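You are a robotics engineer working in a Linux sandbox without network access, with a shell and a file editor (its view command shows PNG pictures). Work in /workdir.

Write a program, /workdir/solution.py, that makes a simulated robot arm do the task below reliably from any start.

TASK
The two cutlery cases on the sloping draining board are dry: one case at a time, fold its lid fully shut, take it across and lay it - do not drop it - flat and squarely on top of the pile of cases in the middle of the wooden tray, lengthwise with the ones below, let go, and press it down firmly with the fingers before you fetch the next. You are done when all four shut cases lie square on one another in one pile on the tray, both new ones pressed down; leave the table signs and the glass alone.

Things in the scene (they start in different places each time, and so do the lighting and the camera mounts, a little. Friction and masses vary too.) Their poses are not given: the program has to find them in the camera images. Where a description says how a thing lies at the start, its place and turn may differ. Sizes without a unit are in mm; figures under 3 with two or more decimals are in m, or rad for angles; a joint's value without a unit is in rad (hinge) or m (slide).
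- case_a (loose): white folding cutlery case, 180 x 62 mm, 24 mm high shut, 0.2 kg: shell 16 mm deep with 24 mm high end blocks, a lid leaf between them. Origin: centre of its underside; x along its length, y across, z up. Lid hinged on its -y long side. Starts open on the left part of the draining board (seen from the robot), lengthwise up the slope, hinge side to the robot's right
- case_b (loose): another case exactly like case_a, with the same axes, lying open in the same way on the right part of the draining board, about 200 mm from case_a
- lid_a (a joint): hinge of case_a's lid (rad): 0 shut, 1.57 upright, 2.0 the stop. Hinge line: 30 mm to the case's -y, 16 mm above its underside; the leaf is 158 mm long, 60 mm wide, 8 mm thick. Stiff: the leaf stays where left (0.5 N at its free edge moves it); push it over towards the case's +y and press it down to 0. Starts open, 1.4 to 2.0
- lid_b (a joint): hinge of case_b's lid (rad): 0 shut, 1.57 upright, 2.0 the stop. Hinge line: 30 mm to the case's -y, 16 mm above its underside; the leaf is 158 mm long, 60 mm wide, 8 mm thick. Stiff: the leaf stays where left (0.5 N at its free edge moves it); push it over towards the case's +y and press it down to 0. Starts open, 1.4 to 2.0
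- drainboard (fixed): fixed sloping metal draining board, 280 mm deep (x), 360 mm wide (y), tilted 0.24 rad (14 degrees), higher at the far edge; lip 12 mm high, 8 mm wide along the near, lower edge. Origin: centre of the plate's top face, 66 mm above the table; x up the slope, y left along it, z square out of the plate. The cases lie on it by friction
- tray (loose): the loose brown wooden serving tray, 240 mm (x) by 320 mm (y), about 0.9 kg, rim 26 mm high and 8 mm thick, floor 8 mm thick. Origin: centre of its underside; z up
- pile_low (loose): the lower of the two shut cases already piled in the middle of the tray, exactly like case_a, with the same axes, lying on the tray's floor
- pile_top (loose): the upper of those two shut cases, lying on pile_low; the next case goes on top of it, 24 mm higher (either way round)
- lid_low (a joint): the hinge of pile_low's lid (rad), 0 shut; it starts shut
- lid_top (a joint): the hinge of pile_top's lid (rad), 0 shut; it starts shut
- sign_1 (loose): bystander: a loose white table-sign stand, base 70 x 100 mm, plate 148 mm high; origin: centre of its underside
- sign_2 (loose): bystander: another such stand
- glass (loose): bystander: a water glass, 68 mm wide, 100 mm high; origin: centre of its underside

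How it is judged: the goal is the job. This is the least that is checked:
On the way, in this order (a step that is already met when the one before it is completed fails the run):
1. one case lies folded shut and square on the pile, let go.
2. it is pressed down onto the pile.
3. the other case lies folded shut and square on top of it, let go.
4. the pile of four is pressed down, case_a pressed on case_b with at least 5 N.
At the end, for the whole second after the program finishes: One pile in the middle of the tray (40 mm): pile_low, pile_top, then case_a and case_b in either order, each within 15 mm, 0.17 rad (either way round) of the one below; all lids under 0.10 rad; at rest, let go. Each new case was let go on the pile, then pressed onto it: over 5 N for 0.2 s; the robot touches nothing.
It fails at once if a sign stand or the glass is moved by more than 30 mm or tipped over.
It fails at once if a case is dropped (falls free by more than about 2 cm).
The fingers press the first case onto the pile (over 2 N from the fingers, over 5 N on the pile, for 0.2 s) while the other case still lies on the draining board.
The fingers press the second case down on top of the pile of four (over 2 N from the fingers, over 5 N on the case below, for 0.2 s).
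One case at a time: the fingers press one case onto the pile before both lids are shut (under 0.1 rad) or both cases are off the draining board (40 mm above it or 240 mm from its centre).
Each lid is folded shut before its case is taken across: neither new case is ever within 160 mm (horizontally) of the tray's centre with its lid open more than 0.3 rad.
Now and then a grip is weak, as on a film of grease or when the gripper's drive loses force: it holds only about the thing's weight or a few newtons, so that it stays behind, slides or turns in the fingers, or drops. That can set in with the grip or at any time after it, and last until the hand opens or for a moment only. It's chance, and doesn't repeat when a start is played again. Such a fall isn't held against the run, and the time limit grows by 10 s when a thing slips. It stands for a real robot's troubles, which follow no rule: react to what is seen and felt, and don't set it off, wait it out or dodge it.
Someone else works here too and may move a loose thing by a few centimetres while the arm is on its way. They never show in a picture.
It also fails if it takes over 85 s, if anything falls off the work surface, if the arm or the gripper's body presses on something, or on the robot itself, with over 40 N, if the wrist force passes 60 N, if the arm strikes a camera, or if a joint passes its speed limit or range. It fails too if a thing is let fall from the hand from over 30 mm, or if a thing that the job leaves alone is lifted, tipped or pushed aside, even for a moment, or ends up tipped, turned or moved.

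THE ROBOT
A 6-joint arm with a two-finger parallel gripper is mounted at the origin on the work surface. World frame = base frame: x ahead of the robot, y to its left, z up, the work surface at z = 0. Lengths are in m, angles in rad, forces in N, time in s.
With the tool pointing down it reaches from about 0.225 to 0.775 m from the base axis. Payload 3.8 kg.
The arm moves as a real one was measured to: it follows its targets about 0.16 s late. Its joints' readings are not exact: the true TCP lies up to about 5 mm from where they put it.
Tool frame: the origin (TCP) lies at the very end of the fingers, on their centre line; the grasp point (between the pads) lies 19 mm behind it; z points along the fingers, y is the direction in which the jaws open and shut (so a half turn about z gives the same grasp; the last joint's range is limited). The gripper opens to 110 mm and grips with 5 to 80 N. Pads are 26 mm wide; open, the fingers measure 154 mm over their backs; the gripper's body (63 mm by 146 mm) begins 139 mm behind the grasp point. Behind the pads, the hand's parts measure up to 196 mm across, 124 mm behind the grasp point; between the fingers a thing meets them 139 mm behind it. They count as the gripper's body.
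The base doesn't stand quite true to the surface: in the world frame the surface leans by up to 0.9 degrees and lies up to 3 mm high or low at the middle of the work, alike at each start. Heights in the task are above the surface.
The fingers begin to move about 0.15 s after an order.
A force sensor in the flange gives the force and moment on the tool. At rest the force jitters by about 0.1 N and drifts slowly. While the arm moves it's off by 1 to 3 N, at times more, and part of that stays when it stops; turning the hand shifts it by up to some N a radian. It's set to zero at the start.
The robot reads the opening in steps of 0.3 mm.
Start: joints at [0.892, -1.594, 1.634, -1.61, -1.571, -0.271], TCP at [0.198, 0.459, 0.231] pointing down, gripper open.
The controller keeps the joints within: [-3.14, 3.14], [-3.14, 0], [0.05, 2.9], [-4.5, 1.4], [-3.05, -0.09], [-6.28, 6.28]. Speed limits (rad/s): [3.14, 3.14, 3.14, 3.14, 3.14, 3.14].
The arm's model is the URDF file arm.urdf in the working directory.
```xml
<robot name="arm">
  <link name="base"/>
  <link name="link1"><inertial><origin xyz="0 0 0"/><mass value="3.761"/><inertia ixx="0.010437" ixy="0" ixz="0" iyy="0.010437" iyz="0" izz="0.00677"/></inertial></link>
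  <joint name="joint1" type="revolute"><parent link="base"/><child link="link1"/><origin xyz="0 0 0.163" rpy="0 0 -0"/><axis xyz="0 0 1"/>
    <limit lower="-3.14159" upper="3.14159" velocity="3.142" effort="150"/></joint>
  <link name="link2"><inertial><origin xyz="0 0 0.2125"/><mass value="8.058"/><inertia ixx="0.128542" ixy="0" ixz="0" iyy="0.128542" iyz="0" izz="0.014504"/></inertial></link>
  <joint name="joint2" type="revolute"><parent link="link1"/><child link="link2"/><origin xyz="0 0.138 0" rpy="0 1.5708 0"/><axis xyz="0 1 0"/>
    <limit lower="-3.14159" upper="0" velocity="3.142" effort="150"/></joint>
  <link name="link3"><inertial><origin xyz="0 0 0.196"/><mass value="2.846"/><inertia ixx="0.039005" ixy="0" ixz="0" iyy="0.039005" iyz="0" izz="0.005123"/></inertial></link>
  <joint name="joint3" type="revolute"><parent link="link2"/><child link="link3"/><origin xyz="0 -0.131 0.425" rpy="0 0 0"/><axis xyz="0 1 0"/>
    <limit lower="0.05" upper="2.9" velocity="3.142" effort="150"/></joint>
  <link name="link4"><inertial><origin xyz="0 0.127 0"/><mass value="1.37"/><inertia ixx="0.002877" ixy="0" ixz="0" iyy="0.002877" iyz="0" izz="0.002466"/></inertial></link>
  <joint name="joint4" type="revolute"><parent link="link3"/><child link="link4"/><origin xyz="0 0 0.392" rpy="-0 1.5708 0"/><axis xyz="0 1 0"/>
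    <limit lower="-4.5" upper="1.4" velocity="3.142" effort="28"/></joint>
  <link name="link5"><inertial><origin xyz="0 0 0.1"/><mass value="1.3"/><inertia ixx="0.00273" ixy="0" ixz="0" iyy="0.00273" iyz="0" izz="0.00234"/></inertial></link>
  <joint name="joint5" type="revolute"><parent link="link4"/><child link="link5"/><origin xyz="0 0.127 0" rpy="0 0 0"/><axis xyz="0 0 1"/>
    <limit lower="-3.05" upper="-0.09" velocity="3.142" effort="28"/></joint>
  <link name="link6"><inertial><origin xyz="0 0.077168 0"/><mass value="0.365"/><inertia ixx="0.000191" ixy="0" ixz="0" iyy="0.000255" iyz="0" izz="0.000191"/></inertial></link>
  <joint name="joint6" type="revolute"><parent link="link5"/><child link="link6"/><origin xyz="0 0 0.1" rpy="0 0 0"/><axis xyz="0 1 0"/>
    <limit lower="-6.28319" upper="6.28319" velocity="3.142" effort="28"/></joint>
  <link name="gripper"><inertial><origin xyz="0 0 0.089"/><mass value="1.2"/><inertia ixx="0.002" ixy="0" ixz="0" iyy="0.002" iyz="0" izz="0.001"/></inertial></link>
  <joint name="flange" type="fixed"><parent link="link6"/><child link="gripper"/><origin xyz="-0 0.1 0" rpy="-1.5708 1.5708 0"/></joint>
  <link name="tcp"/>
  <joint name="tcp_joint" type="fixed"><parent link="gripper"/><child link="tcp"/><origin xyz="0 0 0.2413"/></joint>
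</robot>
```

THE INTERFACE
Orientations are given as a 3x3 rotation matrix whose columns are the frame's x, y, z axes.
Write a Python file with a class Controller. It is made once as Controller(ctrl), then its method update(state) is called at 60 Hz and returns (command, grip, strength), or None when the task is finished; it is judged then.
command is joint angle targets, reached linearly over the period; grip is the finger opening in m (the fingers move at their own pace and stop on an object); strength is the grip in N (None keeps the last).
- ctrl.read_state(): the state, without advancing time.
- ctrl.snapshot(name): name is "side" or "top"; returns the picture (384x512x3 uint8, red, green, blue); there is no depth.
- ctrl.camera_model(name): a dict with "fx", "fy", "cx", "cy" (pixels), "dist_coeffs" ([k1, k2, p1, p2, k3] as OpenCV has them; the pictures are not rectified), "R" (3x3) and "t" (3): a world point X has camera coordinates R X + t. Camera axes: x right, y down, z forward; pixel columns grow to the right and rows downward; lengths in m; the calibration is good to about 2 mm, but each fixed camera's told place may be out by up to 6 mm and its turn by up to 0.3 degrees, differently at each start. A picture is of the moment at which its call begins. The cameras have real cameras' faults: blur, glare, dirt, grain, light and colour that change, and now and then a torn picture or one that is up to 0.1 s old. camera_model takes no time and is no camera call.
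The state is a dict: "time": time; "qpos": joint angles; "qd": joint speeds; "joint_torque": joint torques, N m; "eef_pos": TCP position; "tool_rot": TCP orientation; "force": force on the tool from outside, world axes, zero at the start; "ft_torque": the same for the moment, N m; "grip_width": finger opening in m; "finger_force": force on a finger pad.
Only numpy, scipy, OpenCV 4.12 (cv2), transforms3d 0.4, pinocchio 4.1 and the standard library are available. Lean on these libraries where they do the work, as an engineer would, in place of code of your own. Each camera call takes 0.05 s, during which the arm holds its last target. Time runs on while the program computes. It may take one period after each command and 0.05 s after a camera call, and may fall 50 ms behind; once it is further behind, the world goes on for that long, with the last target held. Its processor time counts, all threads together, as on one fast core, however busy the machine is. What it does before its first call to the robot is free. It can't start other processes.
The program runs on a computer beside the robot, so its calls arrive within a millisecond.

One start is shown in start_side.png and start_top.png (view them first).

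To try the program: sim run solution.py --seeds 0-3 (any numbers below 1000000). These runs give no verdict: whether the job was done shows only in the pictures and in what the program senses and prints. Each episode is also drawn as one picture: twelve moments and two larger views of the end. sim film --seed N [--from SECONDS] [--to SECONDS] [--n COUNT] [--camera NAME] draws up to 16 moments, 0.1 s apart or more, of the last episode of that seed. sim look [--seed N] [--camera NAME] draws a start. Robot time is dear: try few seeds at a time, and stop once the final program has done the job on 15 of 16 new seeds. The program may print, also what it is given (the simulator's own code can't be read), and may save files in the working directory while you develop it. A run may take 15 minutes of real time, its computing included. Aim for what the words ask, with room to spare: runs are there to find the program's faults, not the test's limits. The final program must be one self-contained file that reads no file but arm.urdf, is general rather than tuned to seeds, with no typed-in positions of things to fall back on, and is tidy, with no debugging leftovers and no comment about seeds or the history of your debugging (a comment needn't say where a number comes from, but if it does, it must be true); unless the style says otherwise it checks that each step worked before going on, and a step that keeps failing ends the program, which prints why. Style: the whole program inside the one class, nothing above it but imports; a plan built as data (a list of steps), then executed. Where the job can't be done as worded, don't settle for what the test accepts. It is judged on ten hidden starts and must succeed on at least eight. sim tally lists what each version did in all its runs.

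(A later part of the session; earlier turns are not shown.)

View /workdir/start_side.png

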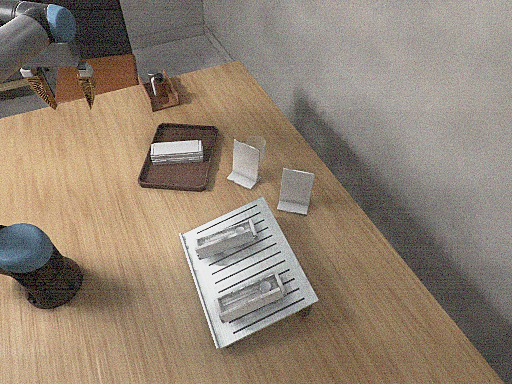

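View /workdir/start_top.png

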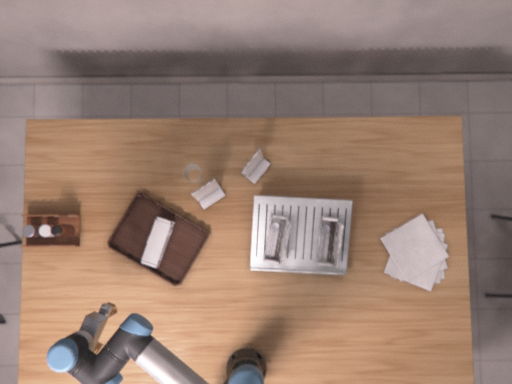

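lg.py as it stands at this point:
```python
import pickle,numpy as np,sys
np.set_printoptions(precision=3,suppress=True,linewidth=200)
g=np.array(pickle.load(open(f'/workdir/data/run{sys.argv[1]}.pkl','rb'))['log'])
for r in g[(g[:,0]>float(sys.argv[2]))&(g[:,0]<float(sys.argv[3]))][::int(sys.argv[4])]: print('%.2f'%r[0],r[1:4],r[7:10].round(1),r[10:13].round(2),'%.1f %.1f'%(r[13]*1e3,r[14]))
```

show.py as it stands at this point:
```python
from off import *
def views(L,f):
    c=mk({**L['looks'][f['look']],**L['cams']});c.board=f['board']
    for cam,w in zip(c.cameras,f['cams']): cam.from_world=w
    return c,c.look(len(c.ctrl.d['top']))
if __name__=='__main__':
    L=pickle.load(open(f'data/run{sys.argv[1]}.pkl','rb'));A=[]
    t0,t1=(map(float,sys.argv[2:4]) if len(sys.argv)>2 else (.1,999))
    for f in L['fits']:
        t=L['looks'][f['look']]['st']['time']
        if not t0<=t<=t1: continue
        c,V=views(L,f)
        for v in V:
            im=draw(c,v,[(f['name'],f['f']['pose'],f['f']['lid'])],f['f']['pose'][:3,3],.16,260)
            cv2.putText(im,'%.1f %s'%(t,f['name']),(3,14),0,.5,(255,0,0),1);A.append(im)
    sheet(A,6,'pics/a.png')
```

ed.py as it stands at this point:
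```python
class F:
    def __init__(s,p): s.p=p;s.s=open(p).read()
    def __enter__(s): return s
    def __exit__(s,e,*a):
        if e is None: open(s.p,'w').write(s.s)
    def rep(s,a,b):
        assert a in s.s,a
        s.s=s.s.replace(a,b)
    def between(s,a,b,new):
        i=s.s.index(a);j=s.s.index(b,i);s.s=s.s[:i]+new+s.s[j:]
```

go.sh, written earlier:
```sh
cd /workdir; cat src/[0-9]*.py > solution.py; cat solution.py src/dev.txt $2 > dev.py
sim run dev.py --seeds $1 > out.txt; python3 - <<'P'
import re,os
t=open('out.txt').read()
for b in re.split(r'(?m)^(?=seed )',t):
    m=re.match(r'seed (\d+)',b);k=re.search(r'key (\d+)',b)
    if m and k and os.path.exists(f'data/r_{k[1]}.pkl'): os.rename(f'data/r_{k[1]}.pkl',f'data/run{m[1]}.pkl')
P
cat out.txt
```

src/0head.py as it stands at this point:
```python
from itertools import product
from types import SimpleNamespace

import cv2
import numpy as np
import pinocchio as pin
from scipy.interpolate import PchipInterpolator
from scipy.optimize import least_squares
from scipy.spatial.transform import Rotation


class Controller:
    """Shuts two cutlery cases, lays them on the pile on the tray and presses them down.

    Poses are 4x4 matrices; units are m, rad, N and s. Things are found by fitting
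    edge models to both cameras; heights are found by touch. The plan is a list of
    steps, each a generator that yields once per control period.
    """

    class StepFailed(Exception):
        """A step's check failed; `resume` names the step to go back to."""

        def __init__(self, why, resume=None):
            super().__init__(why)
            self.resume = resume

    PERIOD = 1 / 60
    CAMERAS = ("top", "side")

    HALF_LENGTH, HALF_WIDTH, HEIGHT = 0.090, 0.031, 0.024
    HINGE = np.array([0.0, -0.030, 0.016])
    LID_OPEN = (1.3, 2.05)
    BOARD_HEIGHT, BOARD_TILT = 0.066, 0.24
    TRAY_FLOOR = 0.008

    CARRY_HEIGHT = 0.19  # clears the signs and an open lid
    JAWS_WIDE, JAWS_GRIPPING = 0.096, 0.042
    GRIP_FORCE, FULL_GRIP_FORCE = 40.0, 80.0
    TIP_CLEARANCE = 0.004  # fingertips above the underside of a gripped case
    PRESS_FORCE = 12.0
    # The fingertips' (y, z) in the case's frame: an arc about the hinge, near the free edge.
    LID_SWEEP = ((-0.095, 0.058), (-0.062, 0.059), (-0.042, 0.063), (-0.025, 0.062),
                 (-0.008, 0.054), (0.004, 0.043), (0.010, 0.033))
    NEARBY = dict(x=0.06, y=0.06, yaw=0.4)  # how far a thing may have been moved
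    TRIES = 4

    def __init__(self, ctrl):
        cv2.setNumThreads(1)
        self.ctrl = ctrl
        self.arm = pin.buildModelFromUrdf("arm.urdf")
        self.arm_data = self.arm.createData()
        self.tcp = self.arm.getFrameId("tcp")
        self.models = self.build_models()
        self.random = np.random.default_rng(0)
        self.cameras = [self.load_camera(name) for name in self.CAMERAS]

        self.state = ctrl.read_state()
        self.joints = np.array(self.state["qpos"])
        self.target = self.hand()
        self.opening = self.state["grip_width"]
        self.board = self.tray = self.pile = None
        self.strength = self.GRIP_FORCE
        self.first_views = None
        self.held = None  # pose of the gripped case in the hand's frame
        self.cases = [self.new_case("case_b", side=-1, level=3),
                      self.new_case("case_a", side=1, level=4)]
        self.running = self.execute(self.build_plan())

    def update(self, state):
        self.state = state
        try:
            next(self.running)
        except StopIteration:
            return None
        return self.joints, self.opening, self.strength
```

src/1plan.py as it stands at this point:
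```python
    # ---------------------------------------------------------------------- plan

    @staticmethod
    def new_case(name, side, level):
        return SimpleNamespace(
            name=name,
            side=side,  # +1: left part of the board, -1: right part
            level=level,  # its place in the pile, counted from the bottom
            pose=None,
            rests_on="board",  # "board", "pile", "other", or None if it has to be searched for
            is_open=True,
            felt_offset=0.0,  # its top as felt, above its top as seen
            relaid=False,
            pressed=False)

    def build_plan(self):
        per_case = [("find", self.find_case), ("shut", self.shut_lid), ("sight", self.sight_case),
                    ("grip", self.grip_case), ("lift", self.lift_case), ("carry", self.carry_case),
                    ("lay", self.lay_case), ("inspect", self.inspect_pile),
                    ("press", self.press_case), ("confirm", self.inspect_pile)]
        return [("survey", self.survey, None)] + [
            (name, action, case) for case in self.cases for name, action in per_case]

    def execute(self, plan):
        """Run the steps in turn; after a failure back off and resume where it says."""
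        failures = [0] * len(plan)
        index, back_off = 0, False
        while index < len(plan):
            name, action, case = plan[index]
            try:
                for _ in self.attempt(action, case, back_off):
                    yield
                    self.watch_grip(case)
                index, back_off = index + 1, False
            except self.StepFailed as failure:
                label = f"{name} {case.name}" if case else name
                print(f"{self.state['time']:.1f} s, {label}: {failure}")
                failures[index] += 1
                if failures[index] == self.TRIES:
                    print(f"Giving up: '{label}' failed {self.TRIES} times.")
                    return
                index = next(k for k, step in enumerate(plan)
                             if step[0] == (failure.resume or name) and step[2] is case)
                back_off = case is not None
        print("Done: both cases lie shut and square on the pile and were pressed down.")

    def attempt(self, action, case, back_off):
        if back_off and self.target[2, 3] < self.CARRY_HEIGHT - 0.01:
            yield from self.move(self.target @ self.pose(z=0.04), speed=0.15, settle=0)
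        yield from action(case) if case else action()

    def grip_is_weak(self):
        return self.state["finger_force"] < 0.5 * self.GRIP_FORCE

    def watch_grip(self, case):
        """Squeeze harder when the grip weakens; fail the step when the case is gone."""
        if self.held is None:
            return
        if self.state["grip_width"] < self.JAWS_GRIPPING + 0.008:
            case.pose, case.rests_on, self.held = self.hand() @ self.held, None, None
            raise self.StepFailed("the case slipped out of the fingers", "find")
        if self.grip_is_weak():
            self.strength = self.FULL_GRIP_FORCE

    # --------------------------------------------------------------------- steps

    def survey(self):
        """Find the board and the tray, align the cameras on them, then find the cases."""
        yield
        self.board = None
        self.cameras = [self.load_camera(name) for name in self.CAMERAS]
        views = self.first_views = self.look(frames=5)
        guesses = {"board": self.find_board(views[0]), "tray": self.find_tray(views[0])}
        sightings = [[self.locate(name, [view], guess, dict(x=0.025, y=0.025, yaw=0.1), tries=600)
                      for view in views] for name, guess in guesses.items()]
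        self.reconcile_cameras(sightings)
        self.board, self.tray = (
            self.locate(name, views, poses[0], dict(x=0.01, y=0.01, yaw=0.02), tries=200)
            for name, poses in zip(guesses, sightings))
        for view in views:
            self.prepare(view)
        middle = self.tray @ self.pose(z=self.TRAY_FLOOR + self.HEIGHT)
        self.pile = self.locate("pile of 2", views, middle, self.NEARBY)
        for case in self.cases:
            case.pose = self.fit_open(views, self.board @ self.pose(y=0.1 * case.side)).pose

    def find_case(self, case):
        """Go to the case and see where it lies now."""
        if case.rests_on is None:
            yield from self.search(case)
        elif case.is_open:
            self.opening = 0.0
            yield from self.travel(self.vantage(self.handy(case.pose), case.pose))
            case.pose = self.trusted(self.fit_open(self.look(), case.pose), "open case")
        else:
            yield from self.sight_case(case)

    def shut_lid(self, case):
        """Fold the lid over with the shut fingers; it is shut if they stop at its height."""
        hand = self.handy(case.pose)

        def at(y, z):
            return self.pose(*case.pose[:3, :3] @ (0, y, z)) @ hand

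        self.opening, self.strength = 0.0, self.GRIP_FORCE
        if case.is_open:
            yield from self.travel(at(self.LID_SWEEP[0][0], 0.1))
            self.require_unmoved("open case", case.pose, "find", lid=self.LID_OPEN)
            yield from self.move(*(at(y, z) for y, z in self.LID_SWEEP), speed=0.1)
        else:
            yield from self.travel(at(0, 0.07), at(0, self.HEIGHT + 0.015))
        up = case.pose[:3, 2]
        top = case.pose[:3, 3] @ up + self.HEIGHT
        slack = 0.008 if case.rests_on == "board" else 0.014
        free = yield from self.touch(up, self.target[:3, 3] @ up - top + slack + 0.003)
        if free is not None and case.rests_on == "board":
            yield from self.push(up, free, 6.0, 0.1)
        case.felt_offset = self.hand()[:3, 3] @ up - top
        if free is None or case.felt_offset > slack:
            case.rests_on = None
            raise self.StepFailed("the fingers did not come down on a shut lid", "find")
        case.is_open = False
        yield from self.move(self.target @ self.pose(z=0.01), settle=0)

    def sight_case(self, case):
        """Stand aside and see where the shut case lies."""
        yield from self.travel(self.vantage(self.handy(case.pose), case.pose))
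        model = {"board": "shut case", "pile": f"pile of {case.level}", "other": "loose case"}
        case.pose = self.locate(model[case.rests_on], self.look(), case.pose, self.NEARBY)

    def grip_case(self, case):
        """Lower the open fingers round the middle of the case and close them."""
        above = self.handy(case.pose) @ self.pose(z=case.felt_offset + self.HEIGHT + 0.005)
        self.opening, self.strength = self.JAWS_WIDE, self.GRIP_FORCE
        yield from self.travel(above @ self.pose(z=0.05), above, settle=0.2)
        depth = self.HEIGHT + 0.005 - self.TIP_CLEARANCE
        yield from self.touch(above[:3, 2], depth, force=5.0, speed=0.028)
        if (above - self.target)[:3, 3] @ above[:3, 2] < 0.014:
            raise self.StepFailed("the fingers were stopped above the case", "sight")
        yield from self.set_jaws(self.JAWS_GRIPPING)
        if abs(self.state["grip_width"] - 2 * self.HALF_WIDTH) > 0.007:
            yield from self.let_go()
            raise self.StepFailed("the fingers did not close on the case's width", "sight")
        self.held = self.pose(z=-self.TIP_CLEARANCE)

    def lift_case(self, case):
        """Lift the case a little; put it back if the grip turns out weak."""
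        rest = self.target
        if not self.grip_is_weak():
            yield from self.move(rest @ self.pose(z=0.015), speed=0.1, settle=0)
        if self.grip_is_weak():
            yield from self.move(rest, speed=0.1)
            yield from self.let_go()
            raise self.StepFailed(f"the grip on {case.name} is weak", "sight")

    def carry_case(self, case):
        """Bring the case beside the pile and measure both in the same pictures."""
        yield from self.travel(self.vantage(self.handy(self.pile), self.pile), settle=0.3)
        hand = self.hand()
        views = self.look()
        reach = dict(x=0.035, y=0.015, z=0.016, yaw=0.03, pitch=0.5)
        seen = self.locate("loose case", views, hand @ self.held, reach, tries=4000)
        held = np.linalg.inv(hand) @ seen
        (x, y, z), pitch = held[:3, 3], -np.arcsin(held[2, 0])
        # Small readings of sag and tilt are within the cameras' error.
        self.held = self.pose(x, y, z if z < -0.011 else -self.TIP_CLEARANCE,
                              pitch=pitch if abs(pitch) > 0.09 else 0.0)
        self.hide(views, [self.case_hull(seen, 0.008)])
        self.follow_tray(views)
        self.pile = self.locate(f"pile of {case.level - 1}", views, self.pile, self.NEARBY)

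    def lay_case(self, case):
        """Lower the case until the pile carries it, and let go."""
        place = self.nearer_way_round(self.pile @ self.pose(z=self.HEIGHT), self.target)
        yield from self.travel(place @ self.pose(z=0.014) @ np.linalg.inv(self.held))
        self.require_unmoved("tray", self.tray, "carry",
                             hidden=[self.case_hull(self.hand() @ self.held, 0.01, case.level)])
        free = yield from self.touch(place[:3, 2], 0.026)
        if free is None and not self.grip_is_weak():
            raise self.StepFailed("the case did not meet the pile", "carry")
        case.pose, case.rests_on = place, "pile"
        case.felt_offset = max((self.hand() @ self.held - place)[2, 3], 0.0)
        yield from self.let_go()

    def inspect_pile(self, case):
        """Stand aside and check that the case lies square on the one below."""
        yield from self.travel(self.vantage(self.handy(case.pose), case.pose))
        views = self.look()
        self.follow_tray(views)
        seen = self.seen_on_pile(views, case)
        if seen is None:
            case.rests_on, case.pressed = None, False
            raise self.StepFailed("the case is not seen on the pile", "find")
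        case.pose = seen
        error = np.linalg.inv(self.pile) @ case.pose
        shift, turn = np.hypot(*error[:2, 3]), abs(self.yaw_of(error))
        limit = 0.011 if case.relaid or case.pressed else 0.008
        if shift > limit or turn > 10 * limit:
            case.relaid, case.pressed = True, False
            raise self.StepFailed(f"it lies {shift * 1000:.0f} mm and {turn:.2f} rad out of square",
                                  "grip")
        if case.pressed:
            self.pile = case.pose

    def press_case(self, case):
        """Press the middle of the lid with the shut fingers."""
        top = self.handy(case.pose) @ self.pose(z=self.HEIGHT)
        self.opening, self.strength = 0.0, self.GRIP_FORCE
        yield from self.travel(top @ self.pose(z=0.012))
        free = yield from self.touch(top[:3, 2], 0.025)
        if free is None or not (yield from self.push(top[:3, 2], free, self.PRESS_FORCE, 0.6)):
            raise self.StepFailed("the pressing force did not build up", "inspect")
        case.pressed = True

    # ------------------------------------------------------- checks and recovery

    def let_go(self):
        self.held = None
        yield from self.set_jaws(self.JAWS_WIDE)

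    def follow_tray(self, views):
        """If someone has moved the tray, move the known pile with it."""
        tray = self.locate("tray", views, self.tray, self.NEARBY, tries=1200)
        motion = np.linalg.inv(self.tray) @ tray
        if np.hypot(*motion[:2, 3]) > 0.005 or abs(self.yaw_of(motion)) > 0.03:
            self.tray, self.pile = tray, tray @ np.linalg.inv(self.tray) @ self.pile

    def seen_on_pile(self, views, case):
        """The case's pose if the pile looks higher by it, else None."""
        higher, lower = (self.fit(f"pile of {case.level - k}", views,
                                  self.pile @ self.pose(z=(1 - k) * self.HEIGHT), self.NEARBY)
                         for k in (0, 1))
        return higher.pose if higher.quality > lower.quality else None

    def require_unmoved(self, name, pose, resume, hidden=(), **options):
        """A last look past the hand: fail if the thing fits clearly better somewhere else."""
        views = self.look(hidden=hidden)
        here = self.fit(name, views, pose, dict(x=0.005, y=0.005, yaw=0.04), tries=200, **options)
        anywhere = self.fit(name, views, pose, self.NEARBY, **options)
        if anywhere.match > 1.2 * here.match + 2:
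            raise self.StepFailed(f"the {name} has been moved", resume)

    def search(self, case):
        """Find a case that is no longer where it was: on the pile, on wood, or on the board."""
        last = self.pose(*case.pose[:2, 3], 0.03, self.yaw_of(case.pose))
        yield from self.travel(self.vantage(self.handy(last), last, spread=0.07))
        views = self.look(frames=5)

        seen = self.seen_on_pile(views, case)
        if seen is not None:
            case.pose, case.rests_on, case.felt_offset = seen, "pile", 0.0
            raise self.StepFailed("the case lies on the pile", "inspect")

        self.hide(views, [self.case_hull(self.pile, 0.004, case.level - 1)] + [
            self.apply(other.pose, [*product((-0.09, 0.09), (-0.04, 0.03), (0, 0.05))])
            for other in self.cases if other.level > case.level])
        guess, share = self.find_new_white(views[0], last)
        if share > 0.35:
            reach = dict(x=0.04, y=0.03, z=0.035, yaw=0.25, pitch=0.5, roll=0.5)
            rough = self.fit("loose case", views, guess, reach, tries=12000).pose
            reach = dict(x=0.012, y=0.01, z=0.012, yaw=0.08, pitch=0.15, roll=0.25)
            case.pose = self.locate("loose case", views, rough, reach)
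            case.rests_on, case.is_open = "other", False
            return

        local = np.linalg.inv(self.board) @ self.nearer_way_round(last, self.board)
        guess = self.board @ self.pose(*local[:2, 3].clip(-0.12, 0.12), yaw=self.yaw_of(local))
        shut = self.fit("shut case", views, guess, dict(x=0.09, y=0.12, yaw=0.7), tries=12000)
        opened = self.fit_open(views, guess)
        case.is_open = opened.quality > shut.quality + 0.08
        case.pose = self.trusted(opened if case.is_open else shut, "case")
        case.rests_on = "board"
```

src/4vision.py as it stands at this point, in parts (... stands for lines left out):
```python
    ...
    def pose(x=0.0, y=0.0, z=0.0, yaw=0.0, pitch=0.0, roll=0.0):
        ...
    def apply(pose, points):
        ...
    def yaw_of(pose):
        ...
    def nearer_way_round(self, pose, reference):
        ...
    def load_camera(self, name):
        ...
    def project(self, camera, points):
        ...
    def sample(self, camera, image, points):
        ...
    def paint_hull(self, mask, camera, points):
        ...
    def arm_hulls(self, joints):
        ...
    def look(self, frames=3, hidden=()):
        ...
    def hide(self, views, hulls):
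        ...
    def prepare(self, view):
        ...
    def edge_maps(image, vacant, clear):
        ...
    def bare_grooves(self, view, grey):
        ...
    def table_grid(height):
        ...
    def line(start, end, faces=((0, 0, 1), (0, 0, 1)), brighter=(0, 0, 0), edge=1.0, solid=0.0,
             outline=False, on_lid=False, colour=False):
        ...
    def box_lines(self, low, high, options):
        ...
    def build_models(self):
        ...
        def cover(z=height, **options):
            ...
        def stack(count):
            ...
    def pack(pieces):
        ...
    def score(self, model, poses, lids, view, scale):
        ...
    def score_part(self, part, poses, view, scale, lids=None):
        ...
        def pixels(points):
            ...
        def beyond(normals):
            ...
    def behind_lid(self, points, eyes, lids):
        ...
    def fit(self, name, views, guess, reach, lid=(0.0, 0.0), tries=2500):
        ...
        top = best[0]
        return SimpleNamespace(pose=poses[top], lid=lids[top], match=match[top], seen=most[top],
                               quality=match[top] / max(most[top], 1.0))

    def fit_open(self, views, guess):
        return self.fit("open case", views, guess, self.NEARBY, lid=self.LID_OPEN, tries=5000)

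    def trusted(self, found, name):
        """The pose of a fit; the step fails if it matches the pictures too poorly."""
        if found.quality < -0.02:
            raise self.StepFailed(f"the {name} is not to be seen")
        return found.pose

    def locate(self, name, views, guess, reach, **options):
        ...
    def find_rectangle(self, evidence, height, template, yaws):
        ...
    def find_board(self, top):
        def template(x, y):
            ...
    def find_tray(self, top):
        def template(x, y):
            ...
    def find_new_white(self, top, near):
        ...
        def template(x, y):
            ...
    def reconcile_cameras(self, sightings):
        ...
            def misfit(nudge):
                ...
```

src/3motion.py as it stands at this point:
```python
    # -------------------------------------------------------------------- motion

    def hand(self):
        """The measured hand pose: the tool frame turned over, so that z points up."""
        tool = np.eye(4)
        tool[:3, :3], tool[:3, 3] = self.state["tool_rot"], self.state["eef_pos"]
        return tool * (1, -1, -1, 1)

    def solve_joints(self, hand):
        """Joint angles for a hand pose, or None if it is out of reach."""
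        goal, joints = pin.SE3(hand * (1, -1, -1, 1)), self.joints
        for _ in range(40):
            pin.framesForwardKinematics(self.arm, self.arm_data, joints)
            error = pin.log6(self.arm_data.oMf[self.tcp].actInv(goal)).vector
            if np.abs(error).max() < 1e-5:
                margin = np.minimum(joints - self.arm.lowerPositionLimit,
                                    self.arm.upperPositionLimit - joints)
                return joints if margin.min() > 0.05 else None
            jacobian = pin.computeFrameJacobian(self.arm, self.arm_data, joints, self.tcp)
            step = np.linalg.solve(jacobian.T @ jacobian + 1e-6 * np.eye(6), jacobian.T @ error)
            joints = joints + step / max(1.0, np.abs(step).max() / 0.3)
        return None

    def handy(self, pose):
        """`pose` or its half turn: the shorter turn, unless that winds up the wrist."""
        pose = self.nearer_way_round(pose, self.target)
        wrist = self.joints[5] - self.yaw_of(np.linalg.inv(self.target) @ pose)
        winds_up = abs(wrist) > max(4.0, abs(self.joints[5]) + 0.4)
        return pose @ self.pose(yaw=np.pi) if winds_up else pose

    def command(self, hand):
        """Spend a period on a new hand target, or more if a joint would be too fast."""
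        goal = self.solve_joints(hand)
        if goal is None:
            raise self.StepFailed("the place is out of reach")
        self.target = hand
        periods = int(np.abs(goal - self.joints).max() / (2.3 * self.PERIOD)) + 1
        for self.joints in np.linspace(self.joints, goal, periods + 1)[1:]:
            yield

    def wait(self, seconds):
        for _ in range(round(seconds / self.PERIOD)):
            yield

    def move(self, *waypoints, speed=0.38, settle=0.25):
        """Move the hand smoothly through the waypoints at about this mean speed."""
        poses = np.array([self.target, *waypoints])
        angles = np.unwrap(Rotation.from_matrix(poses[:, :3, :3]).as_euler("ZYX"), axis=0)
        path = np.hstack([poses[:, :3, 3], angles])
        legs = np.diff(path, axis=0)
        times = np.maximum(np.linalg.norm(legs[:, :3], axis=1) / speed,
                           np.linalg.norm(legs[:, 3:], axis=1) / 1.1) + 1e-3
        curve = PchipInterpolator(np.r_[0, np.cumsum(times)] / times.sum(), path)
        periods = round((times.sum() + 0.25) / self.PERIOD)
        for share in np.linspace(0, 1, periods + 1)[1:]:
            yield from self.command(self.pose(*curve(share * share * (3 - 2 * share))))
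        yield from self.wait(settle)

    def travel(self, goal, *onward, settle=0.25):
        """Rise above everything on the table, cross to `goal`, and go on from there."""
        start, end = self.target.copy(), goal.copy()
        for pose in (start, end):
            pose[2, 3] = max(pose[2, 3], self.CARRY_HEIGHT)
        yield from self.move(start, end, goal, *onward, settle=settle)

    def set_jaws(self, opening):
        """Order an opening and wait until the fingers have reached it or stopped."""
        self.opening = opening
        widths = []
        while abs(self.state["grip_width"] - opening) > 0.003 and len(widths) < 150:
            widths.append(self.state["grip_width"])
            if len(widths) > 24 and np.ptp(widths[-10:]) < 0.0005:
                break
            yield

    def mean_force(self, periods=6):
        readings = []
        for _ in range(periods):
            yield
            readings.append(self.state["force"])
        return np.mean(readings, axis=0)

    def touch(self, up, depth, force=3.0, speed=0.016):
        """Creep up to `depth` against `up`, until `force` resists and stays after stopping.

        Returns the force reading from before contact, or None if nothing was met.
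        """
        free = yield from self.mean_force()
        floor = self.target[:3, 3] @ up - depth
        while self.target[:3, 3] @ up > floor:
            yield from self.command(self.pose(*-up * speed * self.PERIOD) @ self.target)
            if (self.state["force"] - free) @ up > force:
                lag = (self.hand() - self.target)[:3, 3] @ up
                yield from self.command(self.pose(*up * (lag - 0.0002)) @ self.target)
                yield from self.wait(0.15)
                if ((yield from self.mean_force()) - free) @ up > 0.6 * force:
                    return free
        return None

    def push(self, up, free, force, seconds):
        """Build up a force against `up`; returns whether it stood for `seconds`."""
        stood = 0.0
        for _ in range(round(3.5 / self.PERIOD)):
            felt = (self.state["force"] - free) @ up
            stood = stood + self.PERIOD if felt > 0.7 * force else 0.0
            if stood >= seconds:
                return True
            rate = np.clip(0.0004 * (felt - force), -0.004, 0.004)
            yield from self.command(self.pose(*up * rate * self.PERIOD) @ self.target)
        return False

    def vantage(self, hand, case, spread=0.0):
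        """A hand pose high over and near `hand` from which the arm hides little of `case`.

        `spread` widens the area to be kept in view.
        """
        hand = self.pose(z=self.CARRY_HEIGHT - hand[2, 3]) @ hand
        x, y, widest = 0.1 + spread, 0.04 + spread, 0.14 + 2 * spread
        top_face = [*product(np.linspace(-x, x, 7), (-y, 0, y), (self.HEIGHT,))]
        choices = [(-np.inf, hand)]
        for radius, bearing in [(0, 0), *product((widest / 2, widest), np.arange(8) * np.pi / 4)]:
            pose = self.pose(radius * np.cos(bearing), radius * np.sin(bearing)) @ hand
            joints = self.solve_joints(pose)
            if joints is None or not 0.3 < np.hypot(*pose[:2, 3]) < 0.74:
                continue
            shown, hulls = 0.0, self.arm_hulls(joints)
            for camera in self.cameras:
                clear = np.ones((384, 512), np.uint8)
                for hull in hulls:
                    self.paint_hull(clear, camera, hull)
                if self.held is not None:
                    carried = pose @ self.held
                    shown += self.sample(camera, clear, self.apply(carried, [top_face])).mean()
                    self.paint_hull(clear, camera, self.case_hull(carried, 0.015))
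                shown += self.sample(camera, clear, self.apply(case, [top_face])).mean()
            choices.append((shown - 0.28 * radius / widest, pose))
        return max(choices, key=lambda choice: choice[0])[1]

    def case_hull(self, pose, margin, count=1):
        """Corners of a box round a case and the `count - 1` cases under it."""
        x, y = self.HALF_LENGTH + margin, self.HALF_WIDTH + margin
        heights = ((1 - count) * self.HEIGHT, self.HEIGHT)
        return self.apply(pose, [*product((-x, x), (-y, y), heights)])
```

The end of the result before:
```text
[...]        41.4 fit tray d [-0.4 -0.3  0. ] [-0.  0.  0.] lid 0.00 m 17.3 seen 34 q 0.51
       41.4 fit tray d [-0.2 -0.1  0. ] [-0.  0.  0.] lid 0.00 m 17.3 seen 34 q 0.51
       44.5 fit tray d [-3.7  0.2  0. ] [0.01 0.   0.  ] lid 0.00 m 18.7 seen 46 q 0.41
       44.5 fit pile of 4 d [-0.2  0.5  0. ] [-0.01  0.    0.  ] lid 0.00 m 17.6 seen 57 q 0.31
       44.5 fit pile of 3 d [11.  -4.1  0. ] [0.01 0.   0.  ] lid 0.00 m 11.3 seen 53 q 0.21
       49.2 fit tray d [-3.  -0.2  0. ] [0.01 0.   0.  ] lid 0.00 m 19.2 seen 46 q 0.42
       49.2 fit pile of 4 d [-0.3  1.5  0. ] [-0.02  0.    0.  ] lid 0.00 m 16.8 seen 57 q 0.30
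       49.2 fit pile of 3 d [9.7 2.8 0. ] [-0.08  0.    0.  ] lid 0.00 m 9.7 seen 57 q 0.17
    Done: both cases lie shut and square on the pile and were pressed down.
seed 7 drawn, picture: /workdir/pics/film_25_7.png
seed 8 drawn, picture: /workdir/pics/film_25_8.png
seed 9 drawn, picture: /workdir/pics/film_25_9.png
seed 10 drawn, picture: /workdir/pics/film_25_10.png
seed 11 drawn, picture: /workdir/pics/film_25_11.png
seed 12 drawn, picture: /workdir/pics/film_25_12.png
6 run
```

```bash
cd /workdir; python3 lg.py 10 13.6 14.9 3; python3 lg.py 9 39.8 41 4; sim film --seed 10 --from 13.8 --to 16.5 --n 12; python3 show.py 9 42 43
```

View /workdir/pics/film_25_10.png

```text
13.61 [ 0.508 -0.342  0.07 ] [ 3.1  2.1 -0. ] [ 0.05  0.65 -0.03] 96.0 0.0
13.66 [ 0.508 -0.342  0.069] [3.2 2.3 0.1] [ 0.06  0.66 -0.02] 96.0 0.0
13.71 [ 0.508 -0.342  0.069] [3.  2.2 0.1] [ 0.05  0.65 -0.02] 91.3 0.0
13.76 [ 0.508 -0.342  0.068] [2.8 2.3 0.2] [ 0.06  0.66 -0.03] 76.0 0.0
13.81 [ 0.508 -0.342  0.068] [0.1 6.1 6.3] [1.27 0.73 0.28] 59.7 39.7
13.86 [ 0.508 -0.342  0.068] [1.1 3.5 3.3] [0.51 0.99 0.08] 59.7 40.0
13.91 [ 0.508 -0.342  0.068] [1.4 3.8 4. ] [0.55 1.08 0.08] 59.7 40.0
13.96 [ 0.508 -0.342  0.068] [0.7 3.8 3.8] [0.58 1.11 0.07] 59.7 40.0
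14.01 [ 0.508 -0.342  0.068] [2.1 2.7 1.5] [0.21 0.8  0.04] 60.0 16.4
14.06 [ 0.508 -0.342  0.068] [3.1 2.1 0.1] [ 0.04  0.62 -0.01] 61.0 7.5
14.11 [ 0.508 -0.342  0.069] [ 3.2  2.1 -0.6] [-0.    0.7  -0.02] 61.0 6.8
14.16 [ 0.508 -0.342  0.07 ] [ 3.2  1.7 -1.2] [-0.    0.68 -0.02] 61.0 6.7
14.21 [ 0.507 -0.342  0.071] [ 3.4  1.9 -1.7] [ 0.    0.68 -0.03] 60.8 6.7
14.26 [ 0.507 -0.342  0.073] [ 3.2  2.6 -1.5] [ 0.03  0.67 -0.01] 60.5 6.7
14.31 [ 0.506 -0.341  0.076] [ 2.8  3.8 -0.3] [0.04 0.66 0.01] 60.0 6.7
14.36 [ 0.506 -0.341  0.078] [ 2.7  3.  -0.6] [0.13 0.66 0.02] 59.7 6.7
14.41 [ 0.505 -0.341  0.08 ] [1.1 3.  1.5] [0.13 0.73 0.  ] 58.6 7.8
14.46 [ 0.505 -0.341  0.081] [ 3.   2.1 -2.4] [-0.12  0.79 -0.07] 50.5 82.0
14.51 [ 0.505 -0.341  0.081] [ 2.5  2.2 -1.5] [-0.02  0.85 -0.05] 45.8 48.6
14.56 [ 0.505 -0.341  0.081] [ 2.8  2.1 -1.5] [-0.07  0.77 -0.08] 43.9 49.0
14.61 [ 0.505 -0.341  0.081] [-5.  15.1 23.9] [3.02 1.57 0.66] 43.1 25.5
14.66 [ 0.505 -0.341  0.083] [-2.9 11.8 17.1] [2.23 1.28 0.49] 42.6 26.4
14.71 [ 0.505 -0.341  0.085] [1.4 5.1 7.4] [0.31 0.56 0.06] 42.3 22.3
14.76 [ 0.504 -0.341  0.089] [3.8 3.5 1.9] [0.25 0.31 0.05] 42.1 18.9
14.81 [ 0.502 -0.341  0.092] [ 2.4  2.3 -2.7] [-0.27  0.73 -0.09] 42.1 16.9
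14.86 [ 0.501 -0.341  0.097] [ 3.5  1.8 -1.3] [-0.27  0.86 -0.11] 42.1 15.9
39.82 [ 0.593 -0.21   0.061] [-5.9 -3.1 -0.7] [ 0.14  0.54 -0.12] 86.8 0.0
39.88 [ 0.593 -0.21   0.061] [-5.6 -3.4 -0.3] [ 0.15  0.53 -0.12] 63.6 0.0
39.95 [ 0.593 -0.21   0.061] [-7.5 -2.3  2. ] [ 0.37  0.95 -0.09] 58.6 40.1
40.02 [ 0.593 -0.21   0.061] [-7.8 -2.3  2.1] [ 0.43  1.02 -0.07] 58.6 40.1
40.08 [ 0.593 -0.21   0.061] [-6.4 -2.8  0.8] [ 0.23  0.69 -0.05] 60.0 16.7
40.15 [ 0.593 -0.21   0.061] [-5.6 -3.3 -0.3] [ 0.14  0.54 -0.09] 61.5 4.5
40.22 [ 0.593 -0.21   0.062] [-5.7 -3.5 -1.1] [ 0.13  0.57 -0.1 ] 61.5 4.0
40.28 [ 0.593 -0.21   0.063] [-5.5 -3.5 -0.6] [ 0.09  0.56 -0.11] 61.3 4.0
40.35 [ 0.592 -0.21   0.066] [-5.7 -3.7 -0.4] [ 0.1   0.55 -0.11] 61.0 4.0
40.42 [ 0.591 -0.21   0.069] [-5.7 -3.1 -0.1] [ 0.16  0.55 -0.1 ] 60.5 4.0
40.48 [ 0.591 -0.21   0.072] [-5.8 -3.4  0.2] [ 0.12  0.56 -0.1 ] 59.7 4.0
40.55 [ 0.59  -0.21   0.074] [-4.8 -1.9 -1.6] [ 0.5   0.57 -0.02] 51.0 82.7
40.62 [ 0.59  -0.21   0.074] [-5.6 -3.6 -0.8] [ 0.02  0.69 -0.15] 45.0 49.0
40.68 [ 0.59  -0.21   0.074] [-4.9 -3.5 -2.2] [ 0.09  0.58 -0.14] 43.7 48.9
40.75 [ 0.59  -0.209  0.075] [-4.7 -3.2 -3. ] [ 0.25  0.65 -0.1 ] 43.1 48.8
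40.82 [ 0.589 -0.209  0.078] [-9.2  0.6  9.4] [1.21 1.13 0.16] 42.3 19.8
40.88 [ 0.588 -0.209  0.084] [-5.7 -3.7 -0.9] [-0.02  0.5  -0.13] 42.1 14.2
40.95 [ 0.587 -0.209  0.09 ] [-4.9 -2.9 -1.3] [ 0.36  0.58 -0.05] 42.1 12.9
picture: /workdir/pics/part_0_10.png
```

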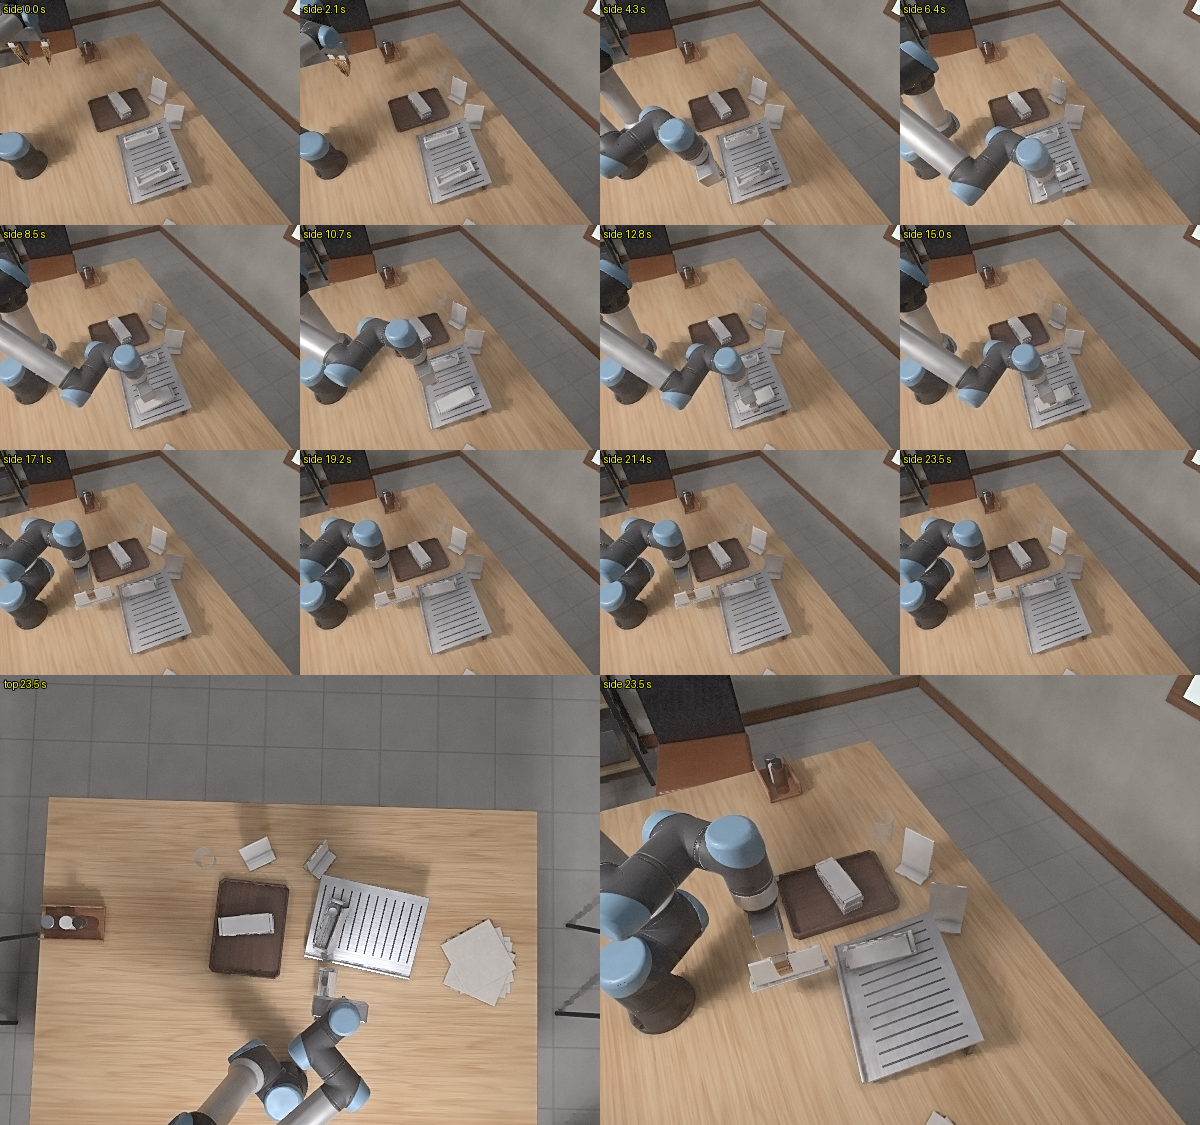

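```bash
cd /workdir; python3 - <<'E'
from ed import F
with F('src/0head.py') as f:
    f.between('    JAWS_WIDE','    TIP_CLEARANCE','''    JAWS_WIDE = 0.096
    # Squeezes the 62 mm shell, but cannot pinch the 60 mm leaf open if the case slides.
    JAWS_GRIPPING = 0.060
    GRIP_STRENGTH = 40.0
    WEAK_GRIP, NO_GRIP = 9.0, 0.5  # pad forces
''')
    f.rep('TIP_CLEARANCE = 0.004','TIP_CLEARANCE = 0.003')
    f.rep('        self.strength = self.GRIP_FORCE\n','        self.pad_forces = deque(maxlen=3)\n')
    f.rep('self.opening, self.strength','self.opening, self.GRIP_STRENGTH')
    f.rep('from itertools','from collections import deque\nfrom itertools')
    f.rep('        self.state = state\n','        self.state = state\n        self.pad_forces.append(state["finger_force"])\n')
with F('src/1plan.py') as f:
    f.rep('self.opening, self.strength = 0.0, self.GRIP_FORCE','self.opening = 0.0')
    f.rep('self.opening, self.strength = self.JAWS_WIDE, self.GRIP_FORCE','self.opening = self.JAWS_WIDE')
    f.between('    def grip_is_weak','    # -----','''    def grip_is_weak(self):
        return max(self.pad_forces) < self.WEAK_GRIP

    def watch_grip(self, case):
        """Fail the running step as soon as a held case is gone."""
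        if self.held is not None and max(self.pad_forces) < self.NO_GRIP:
            case.pose, case.rests_on, self.held = self.hand() @ self.held, None, None
            raise self.StepFailed("the case slipped out of the fingers", "find")

''')
    f.between('        if abs(self.state["grip_width"] - 2','    def carry_case','''        if self.state["grip_width"] > 2 * self.HALF_WIDTH + 0.004 or self.grip_is_weak():
            yield from self.let_go()
            raise self.StepFailed("the fingers have no firm grip across the case", "sight")
        self.held = self.pose(z=-self.TIP_CLEARANCE)

    def lift_case(self, case):
        """Lift the case, gently at first; put it back if the grip weakens."""
        rest, up = self.target, self.target[:3, 2]
        clear = rest @ self.pose(z=0.015)
        high = self.pose(z=self.CARRY_HEIGHT - clear[2, 3]) @ clear
        for _ in chain(self.move(clear, speed=0.1, settle=0), self.move(high, settle=0)):
            yield
            if self.grip_is_weak():
                break
        else:
            return
        if (self.target - clear)[:3, 3] @ up > 0:
            yield from self.move(clear)
        yield from self.touch(up, (self.target - rest)[:3, 3] @ up, speed=0.028)
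        yield from self.let_go()
        raise self.StepFailed("the grip went weak, so the case was put back", "sight")

''')
    f.between('        reach = dict(x=0.035','        self.hide(views, [self.case_hull(seen','''        level = self.fit("loose case", views, hand @ self.held,
                         dict(x=0.035, y=0.015, z=0.01, yaw=0.02, pitch=0.02))
        shifted = self.fit("loose case", views, hand @ self.held,
                           dict(x=0.035, y=0.015, z=0.02, yaw=0.02, pitch=0.6), tries=4000)
        has_shifted = self.clearly_better(shifted, level)
        seen = self.trusted(shifted if has_shifted else level, "case in the fingers")
        held = np.linalg.inv(hand) @ seen
        if has_shifted:
            self.held = self.pose(*held[:3, 3], pitch=-np.arcsin(held[2, 0]))
        else:
            self.held[:2, 3] = held[:2, 3]
''')
    f.rep('anywhere.match > 1.2 * here.match + 2','self.clearly_better(anywhere, here)')
    f.rep('''        if case.is_open:
            yield from self.travel(at(self.LID_SWEEP[0][0], 0.1))
            self.require_unmoved("open case", case.pose, "find", lid=self.LID_OPEN)
''','''        if case.rests_on == "board":
            yield from self.travel(at(self.LID_SWEEP[0][0], 0.1))
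            if case.is_open:
                self.require_unmoved("open case", case.pose, "find", lid=self.LID_OPEN)
''')
    f.rep('''        model = {"board"''','''        views = self.look()
        model = {"board"''')
    f.rep('''        case.pose = self.locate(model[case.rests_on], self.look(), case.pose, self.NEARBY)
''','''        shut = self.fit(model[case.rests_on], views, case.pose, self.NEARBY)
        if case.rests_on == "board" and self.clearly_better(self.fit_open(views, case.pose), shut):
            case.is_open = True
            raise self.StepFailed("the lid stands open", "find")
        case.pose = self.trusted(shut, "case")
''')
    f.rep('opened.quality > shut.quality + 0.08','self.clearly_better(opened, shut)')
with F('src/0head.py') as f: f.rep('import product','import chain, product')
with F('src/4vision.py') as f:
    f.rep('    def trusted','''    @staticmethod
    def clearly_better(one, other):
        return one.match > 1.2 * max(other.match, 0.0) + 2

    def trusted''')
with F('src/3motion.py') as f:
    f.between('        widths = []','    def mean_force','''        yield from self.wait(0.25)
        widths = []
        while len(widths) < 6 or (np.ptp(widths[-6:]) > 0.0005 and len(widths) < 120):
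            widths.append(self.state["grip_width"])
            yield

''')
with F('src/dev.txt') as f:
    f.rep("if s.state['time']>.1: print","if s.state['time']>.1 and (name[0] in 'lsp' or np.abs(r[:2,3]).max()>.005): print")
    f.rep("        s.L['log'].append","""        if s.held is not None: s.ff=getattr(s,'ff',[])+[st['finger_force']]
        elif getattr(s,'ff',[]): print('   pad force',np.percentile(s.ff,[0,10,50,100]).round(1));s.ff=[]
        s.L['log'].append""")
E
bash go.sh 9-10;  bash go.sh 12
```

```text
seed 9: ran (54.29 s, 2.61 s of it while the program computed)
  peaks (forces smoothed over 0.04 s; joint_speed as a share of its limit): {'wrist_N': 12.16, 'joint_speed': 0.6}
  printed:
    key 9288
       10.5 fit shut case d [-0.1  3.2 -0. ] [-0.01  0.    0.  ] lid 0.00 m 10.2 seen 59 q 0.17
       10.5 fit open case d [ 0.8  6.  -0. ] [0.01 0.   0.  ] lid 1.38 m 6.4 seen 53 q 0.12
       17.2 fit loose case d [-1.2 -2.8 -7.5] [ 0.01  0.02 -0.  ] lid 0.00 m 19.5 seen 45 q 0.43
       17.2 fit loose case d [-0.6 -3.2 -8. ] [0.   0.02 0.  ] lid 0.00 m 19.4 seen 45 q 0.43
       17.2 fit pile of 2 d [-0.2  1.7  0. ] [-0.03  0.    0.  ] lid 0.00 m 17.8 seen 45 q 0.39
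       pad force [12.8 13.  13.  13.8]
       22.3 fit pile of 3 d [-1.9  2.   0. ] [0.01 0.   0.  ] lid 0.00 m 21.4 seen 52 q 0.41
       22.3 fit pile of 2 d [ 4.3 -7.2  0. ] [0.02 0.   0.  ] lid 0.00 m 13.3 seen 52 q 0.26
       27.1 fit pile of 3 d [-1.8  1.7  0. ] [0.01 0.   0.  ] lid 0.00 m 21.4 seen 52 q 0.41
       27.1 fit pile of 2 d [ 4.4 -7.9  0. ] [0.01 0.   0.  ] lid 0.00 m 13.5 seen 52 q 0.26
       36.5 fit shut case d [-1.5  2.3  0. ] [-0.02  0.    0.  ] lid 0.00 m 9.6 seen 63 q 0.15
       36.5 fit open case d [-0.5 13.2  0. ] [-0.04  0.    0.  ] lid 1.54 m 5.9 seen 57 q 0.10
       42.7 fit loose case d [-1.1 -3.2 -6. ] [0.02 0.02 0.  ] lid 0.00 m 17.8 seen 44 q 0.41
       42.7 fit loose case d [-1.1 -3.3 -7.5] [ 0.01  0.03 -0.  ] lid 0.00 m 17.9 seen 44 q 0.41
       42.7 fit pile of 3 d [0.3 0.2 0. ] [0. 0. 0.] lid 0.00 m 20.0 seen 44 q 0.46
       pad force [15.  15.2 15.2 15.5]
       47.6 fit pile of 4 d [-1.7  1.3  0. ] [0.02 0.   0.  ] lid 0.00 m 20.2 seen 52 q 0.39
       47.6 fit pile of 3 d [ 3.8 -7.4  0. ] [-0.01  0.    0.  ] lid 0.00 m 12.2 seen 52 q 0.24
       52.4 fit pile of 4 d [-1.7  1.3  0. ] [0.02 0.   0.  ] lid 0.00 m 20.7 seen 52 q 0.40
       52.4 fit pile of 3 d [ 3.7 -7.4  0. ] [-0.01  0.    0.  ] lid 0.00 m 13.3 seen 52 q 0.25
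    Done: both cases lie shut and square on the pile and were pressed down.
seed 10: ran (53.88 s, 2.38 s of it while the program computed)
  peaks (forces smoothed over 0.04 s; joint_speed as a share of its limit): {'wrist_N': 12.49, 'joint_speed': 0.54}
  printed:
    key 95482
       10.7 fit shut case d [-0.4  1.3  0. ] [-0.  0. -0.] lid 0.00 m 10.9 seen 66 q 0.17
       10.7 fit open case d [-0.2  7.8  0. ] [ 0.05  0.   -0.  ] lid 1.42 m 3.0 seen 56 q 0.05
       17.0 fit loose case d [-3.   1.8 -0.3] [-0.   -0.01 -0.  ] lid 0.00 m 18.1 seen 44 q 0.41
       17.0 fit loose case d [-3.1  1.7  0.1] [-0.   -0.01 -0.  ] lid 0.00 m 18.1 seen 44 q 0.41
       17.0 fit pile of 2 d [-0.1  0.1  0. ] [0. 0. 0.] lid 0.00 m 22.3 seen 56 q 0.40
       pad force [12.8 13.  13.  13.7]
       22.1 fit pile of 3 d [-0.2  0.6  0. ] [-0.01  0.    0.  ] lid 0.00 m 22.6 seen 56 q 0.40
       22.1 fit pile of 2 d [ 0.8 -3.1  0. ] [-0.03  0.    0.  ] lid 0.00 m 16.0 seen 56 q 0.29
       26.9 fit pile of 3 d [-0.2  0.5  0. ] [-0.01  0.    0.  ] lid 0.00 m 22.7 seen 56 q 0.40
       26.9 fit pile of 2 d [ 0.9 -3.3  0. ] [-0.02  0.    0.  ] lid 0.00 m 15.9 seen 56 q 0.28
       36.2 fit shut case d [-1.2  1.5  0. ] [-0.03  0.   -0.  ] lid 0.00 m 11.8 seen 68 q 0.17
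       36.2 fit open case d [ 0.  15.2  0. ] [ 0.01  0.   -0.  ] lid 1.30 m 5.5 seen 59 q 0.09
       42.3 fit loose case d [-2.6  1.7  0.2] [ 0.02 -0.01  0.  ] lid 0.00 m 18.5 seen 45 q 0.41
       42.3 fit loose case d [-2.7  1.9  0.4] [ 0.02 -0.01  0.  ] lid 0.00 m 18.5 seen 45 q 0.41
       42.3 fit pile of 3 d [0. 0. 0.] [0. 0. 0.] lid 0.00 m 22.3 seen 56 q 0.40
       pad force [12.9 13.1 13.2 13.9]
       47.4 fit pile of 4 d [ 0.3 -0.2  0. ] [-0.01  0.    0.  ] lid 0.00 m 22.6 seen 56 q 0.40
       47.4 fit pile of 3 d [ 1.2 -3.5  0. ] [-0.04  0.    0.  ] lid 0.00 m 15.3 seen 56 q 0.27
       52.1 fit pile of 4 d [ 0.3 -0.4  0. ] [-0.01  0.    0.  ] lid 0.00 m 22.6 seen 56 q 0.40
       52.1 fit pile of 3 d [ 1.  -3.5  0. ] [-0.04  0.    0.  ] lid 0.00 m 15.6 seen 56 q 0.28
    Done: both cases lie shut and square on the pile and were pressed down.
seed 9 drawn, picture: /workdir/pics/film_27_9.png
seed 10 drawn, picture: /workdir/pics/film_27_10.png
2 run
seed 12: ran (52.91 s, 2.62 s of it while the program computed)
  peaks (forces smoothed over 0.04 s; joint_speed as a share of its limit): {'wrist_N': 12.58, 'joint_speed': 0.57}
  printed:
    key 54964
       10.4 fit shut case d [-0.5  7.2 -0. ] [0.02 0.   0.  ] lid 0.00 m 12.0 seen 64 q 0.19
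       10.4 fit open case d [-0.2  5.8  0. ] [0.01 0.   0.  ] lid 1.41 m 7.8 seen 55 q 0.14
       16.7 fit loose case d [-3.7 -1.6 -4.1] [-0.   -0.02  0.  ] lid 0.00 m 12.7 seen 37 q 0.35
       16.7 fit loose case d [ 4.1 -2.6 10.9] [ 0.02 -0.15  0.  ] lid 0.00 m 12.8 seen 34 q 0.38
       16.7 fit pile of 2 d [0.  0.1 0. ] [-0.  0.  0.] lid 0.00 m 17.8 seen 56 q 0.32
       pad force [12.9 13.  13.  13.7]
       21.8 fit pile of 3 d [-0.1  0.6  0. ] [-0.01  0.    0.  ] lid 0.00 m 17.7 seen 57 q 0.31
       21.8 fit pile of 2 d [ 7.4 -3.6  0. ] [-0.01  0.    0.  ] lid 0.00 m 11.0 seen 56 q 0.19
       26.6 fit pile of 3 d [0.4 0.8 0. ] [-0.01  0.    0.  ] lid 0.00 m 18.0 seen 57 q 0.32
       26.6 fit pile of 2 d [ 7.7 -1.1  0. ] [-0.02  0.    0.  ] lid 0.00 m 11.4 seen 56 q 0.20
       35.6 fit shut case d [ 1.1  0.7 -0. ] [0. 0. 0.] lid 0.00 m 11.5 seen 66 q 0.17
       41.4 fit loose case d [-3.5 -1.6 -2.6] [ 0.02 -0.02  0.  ] lid 0.00 m 13.5 seen 36 q 0.37
       41.4 fit loose case d [-2.1 -1.6 -1.5] [ 0.02 -0.03  0.  ] lid 0.00 m 13.5 seen 36 q 0.37
       41.4 fit pile of 3 d [-0.5 -1.   0. ] [0.01 0.   0.  ] lid 0.00 m 18.0 seen 57 q 0.32
       pad force [12.8 13.  13.  13.6]
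       46.3 fit pile of 4 d [0.5 0.1 0. ] [-0.01  0.    0.  ] lid 0.00 m 17.8 seen 57 q 0.31
       46.3 fit pile of 3 d [ 9.4 -4.3  0. ] [0.02 0.   0.  ] lid 0.00 m 10.9 seen 53 q 0.21
       51.1 fit pile of 4 d [0.6 1.2 0. ] [-0.03  0.    0.  ] lid 0.00 m 16.7 seen 57 q 0.29
       51.1 fit pile of 3 d [ 9.5 -3.3  0. ] [-0.  0.  0.] lid 0.00 m 9.4 seen 57 q 0.17
    Done: both cases lie shut and square on the pile and were pressed down.
seed 12 drawn, picture: /workdir/pics/film_28_12.png
1 run
```

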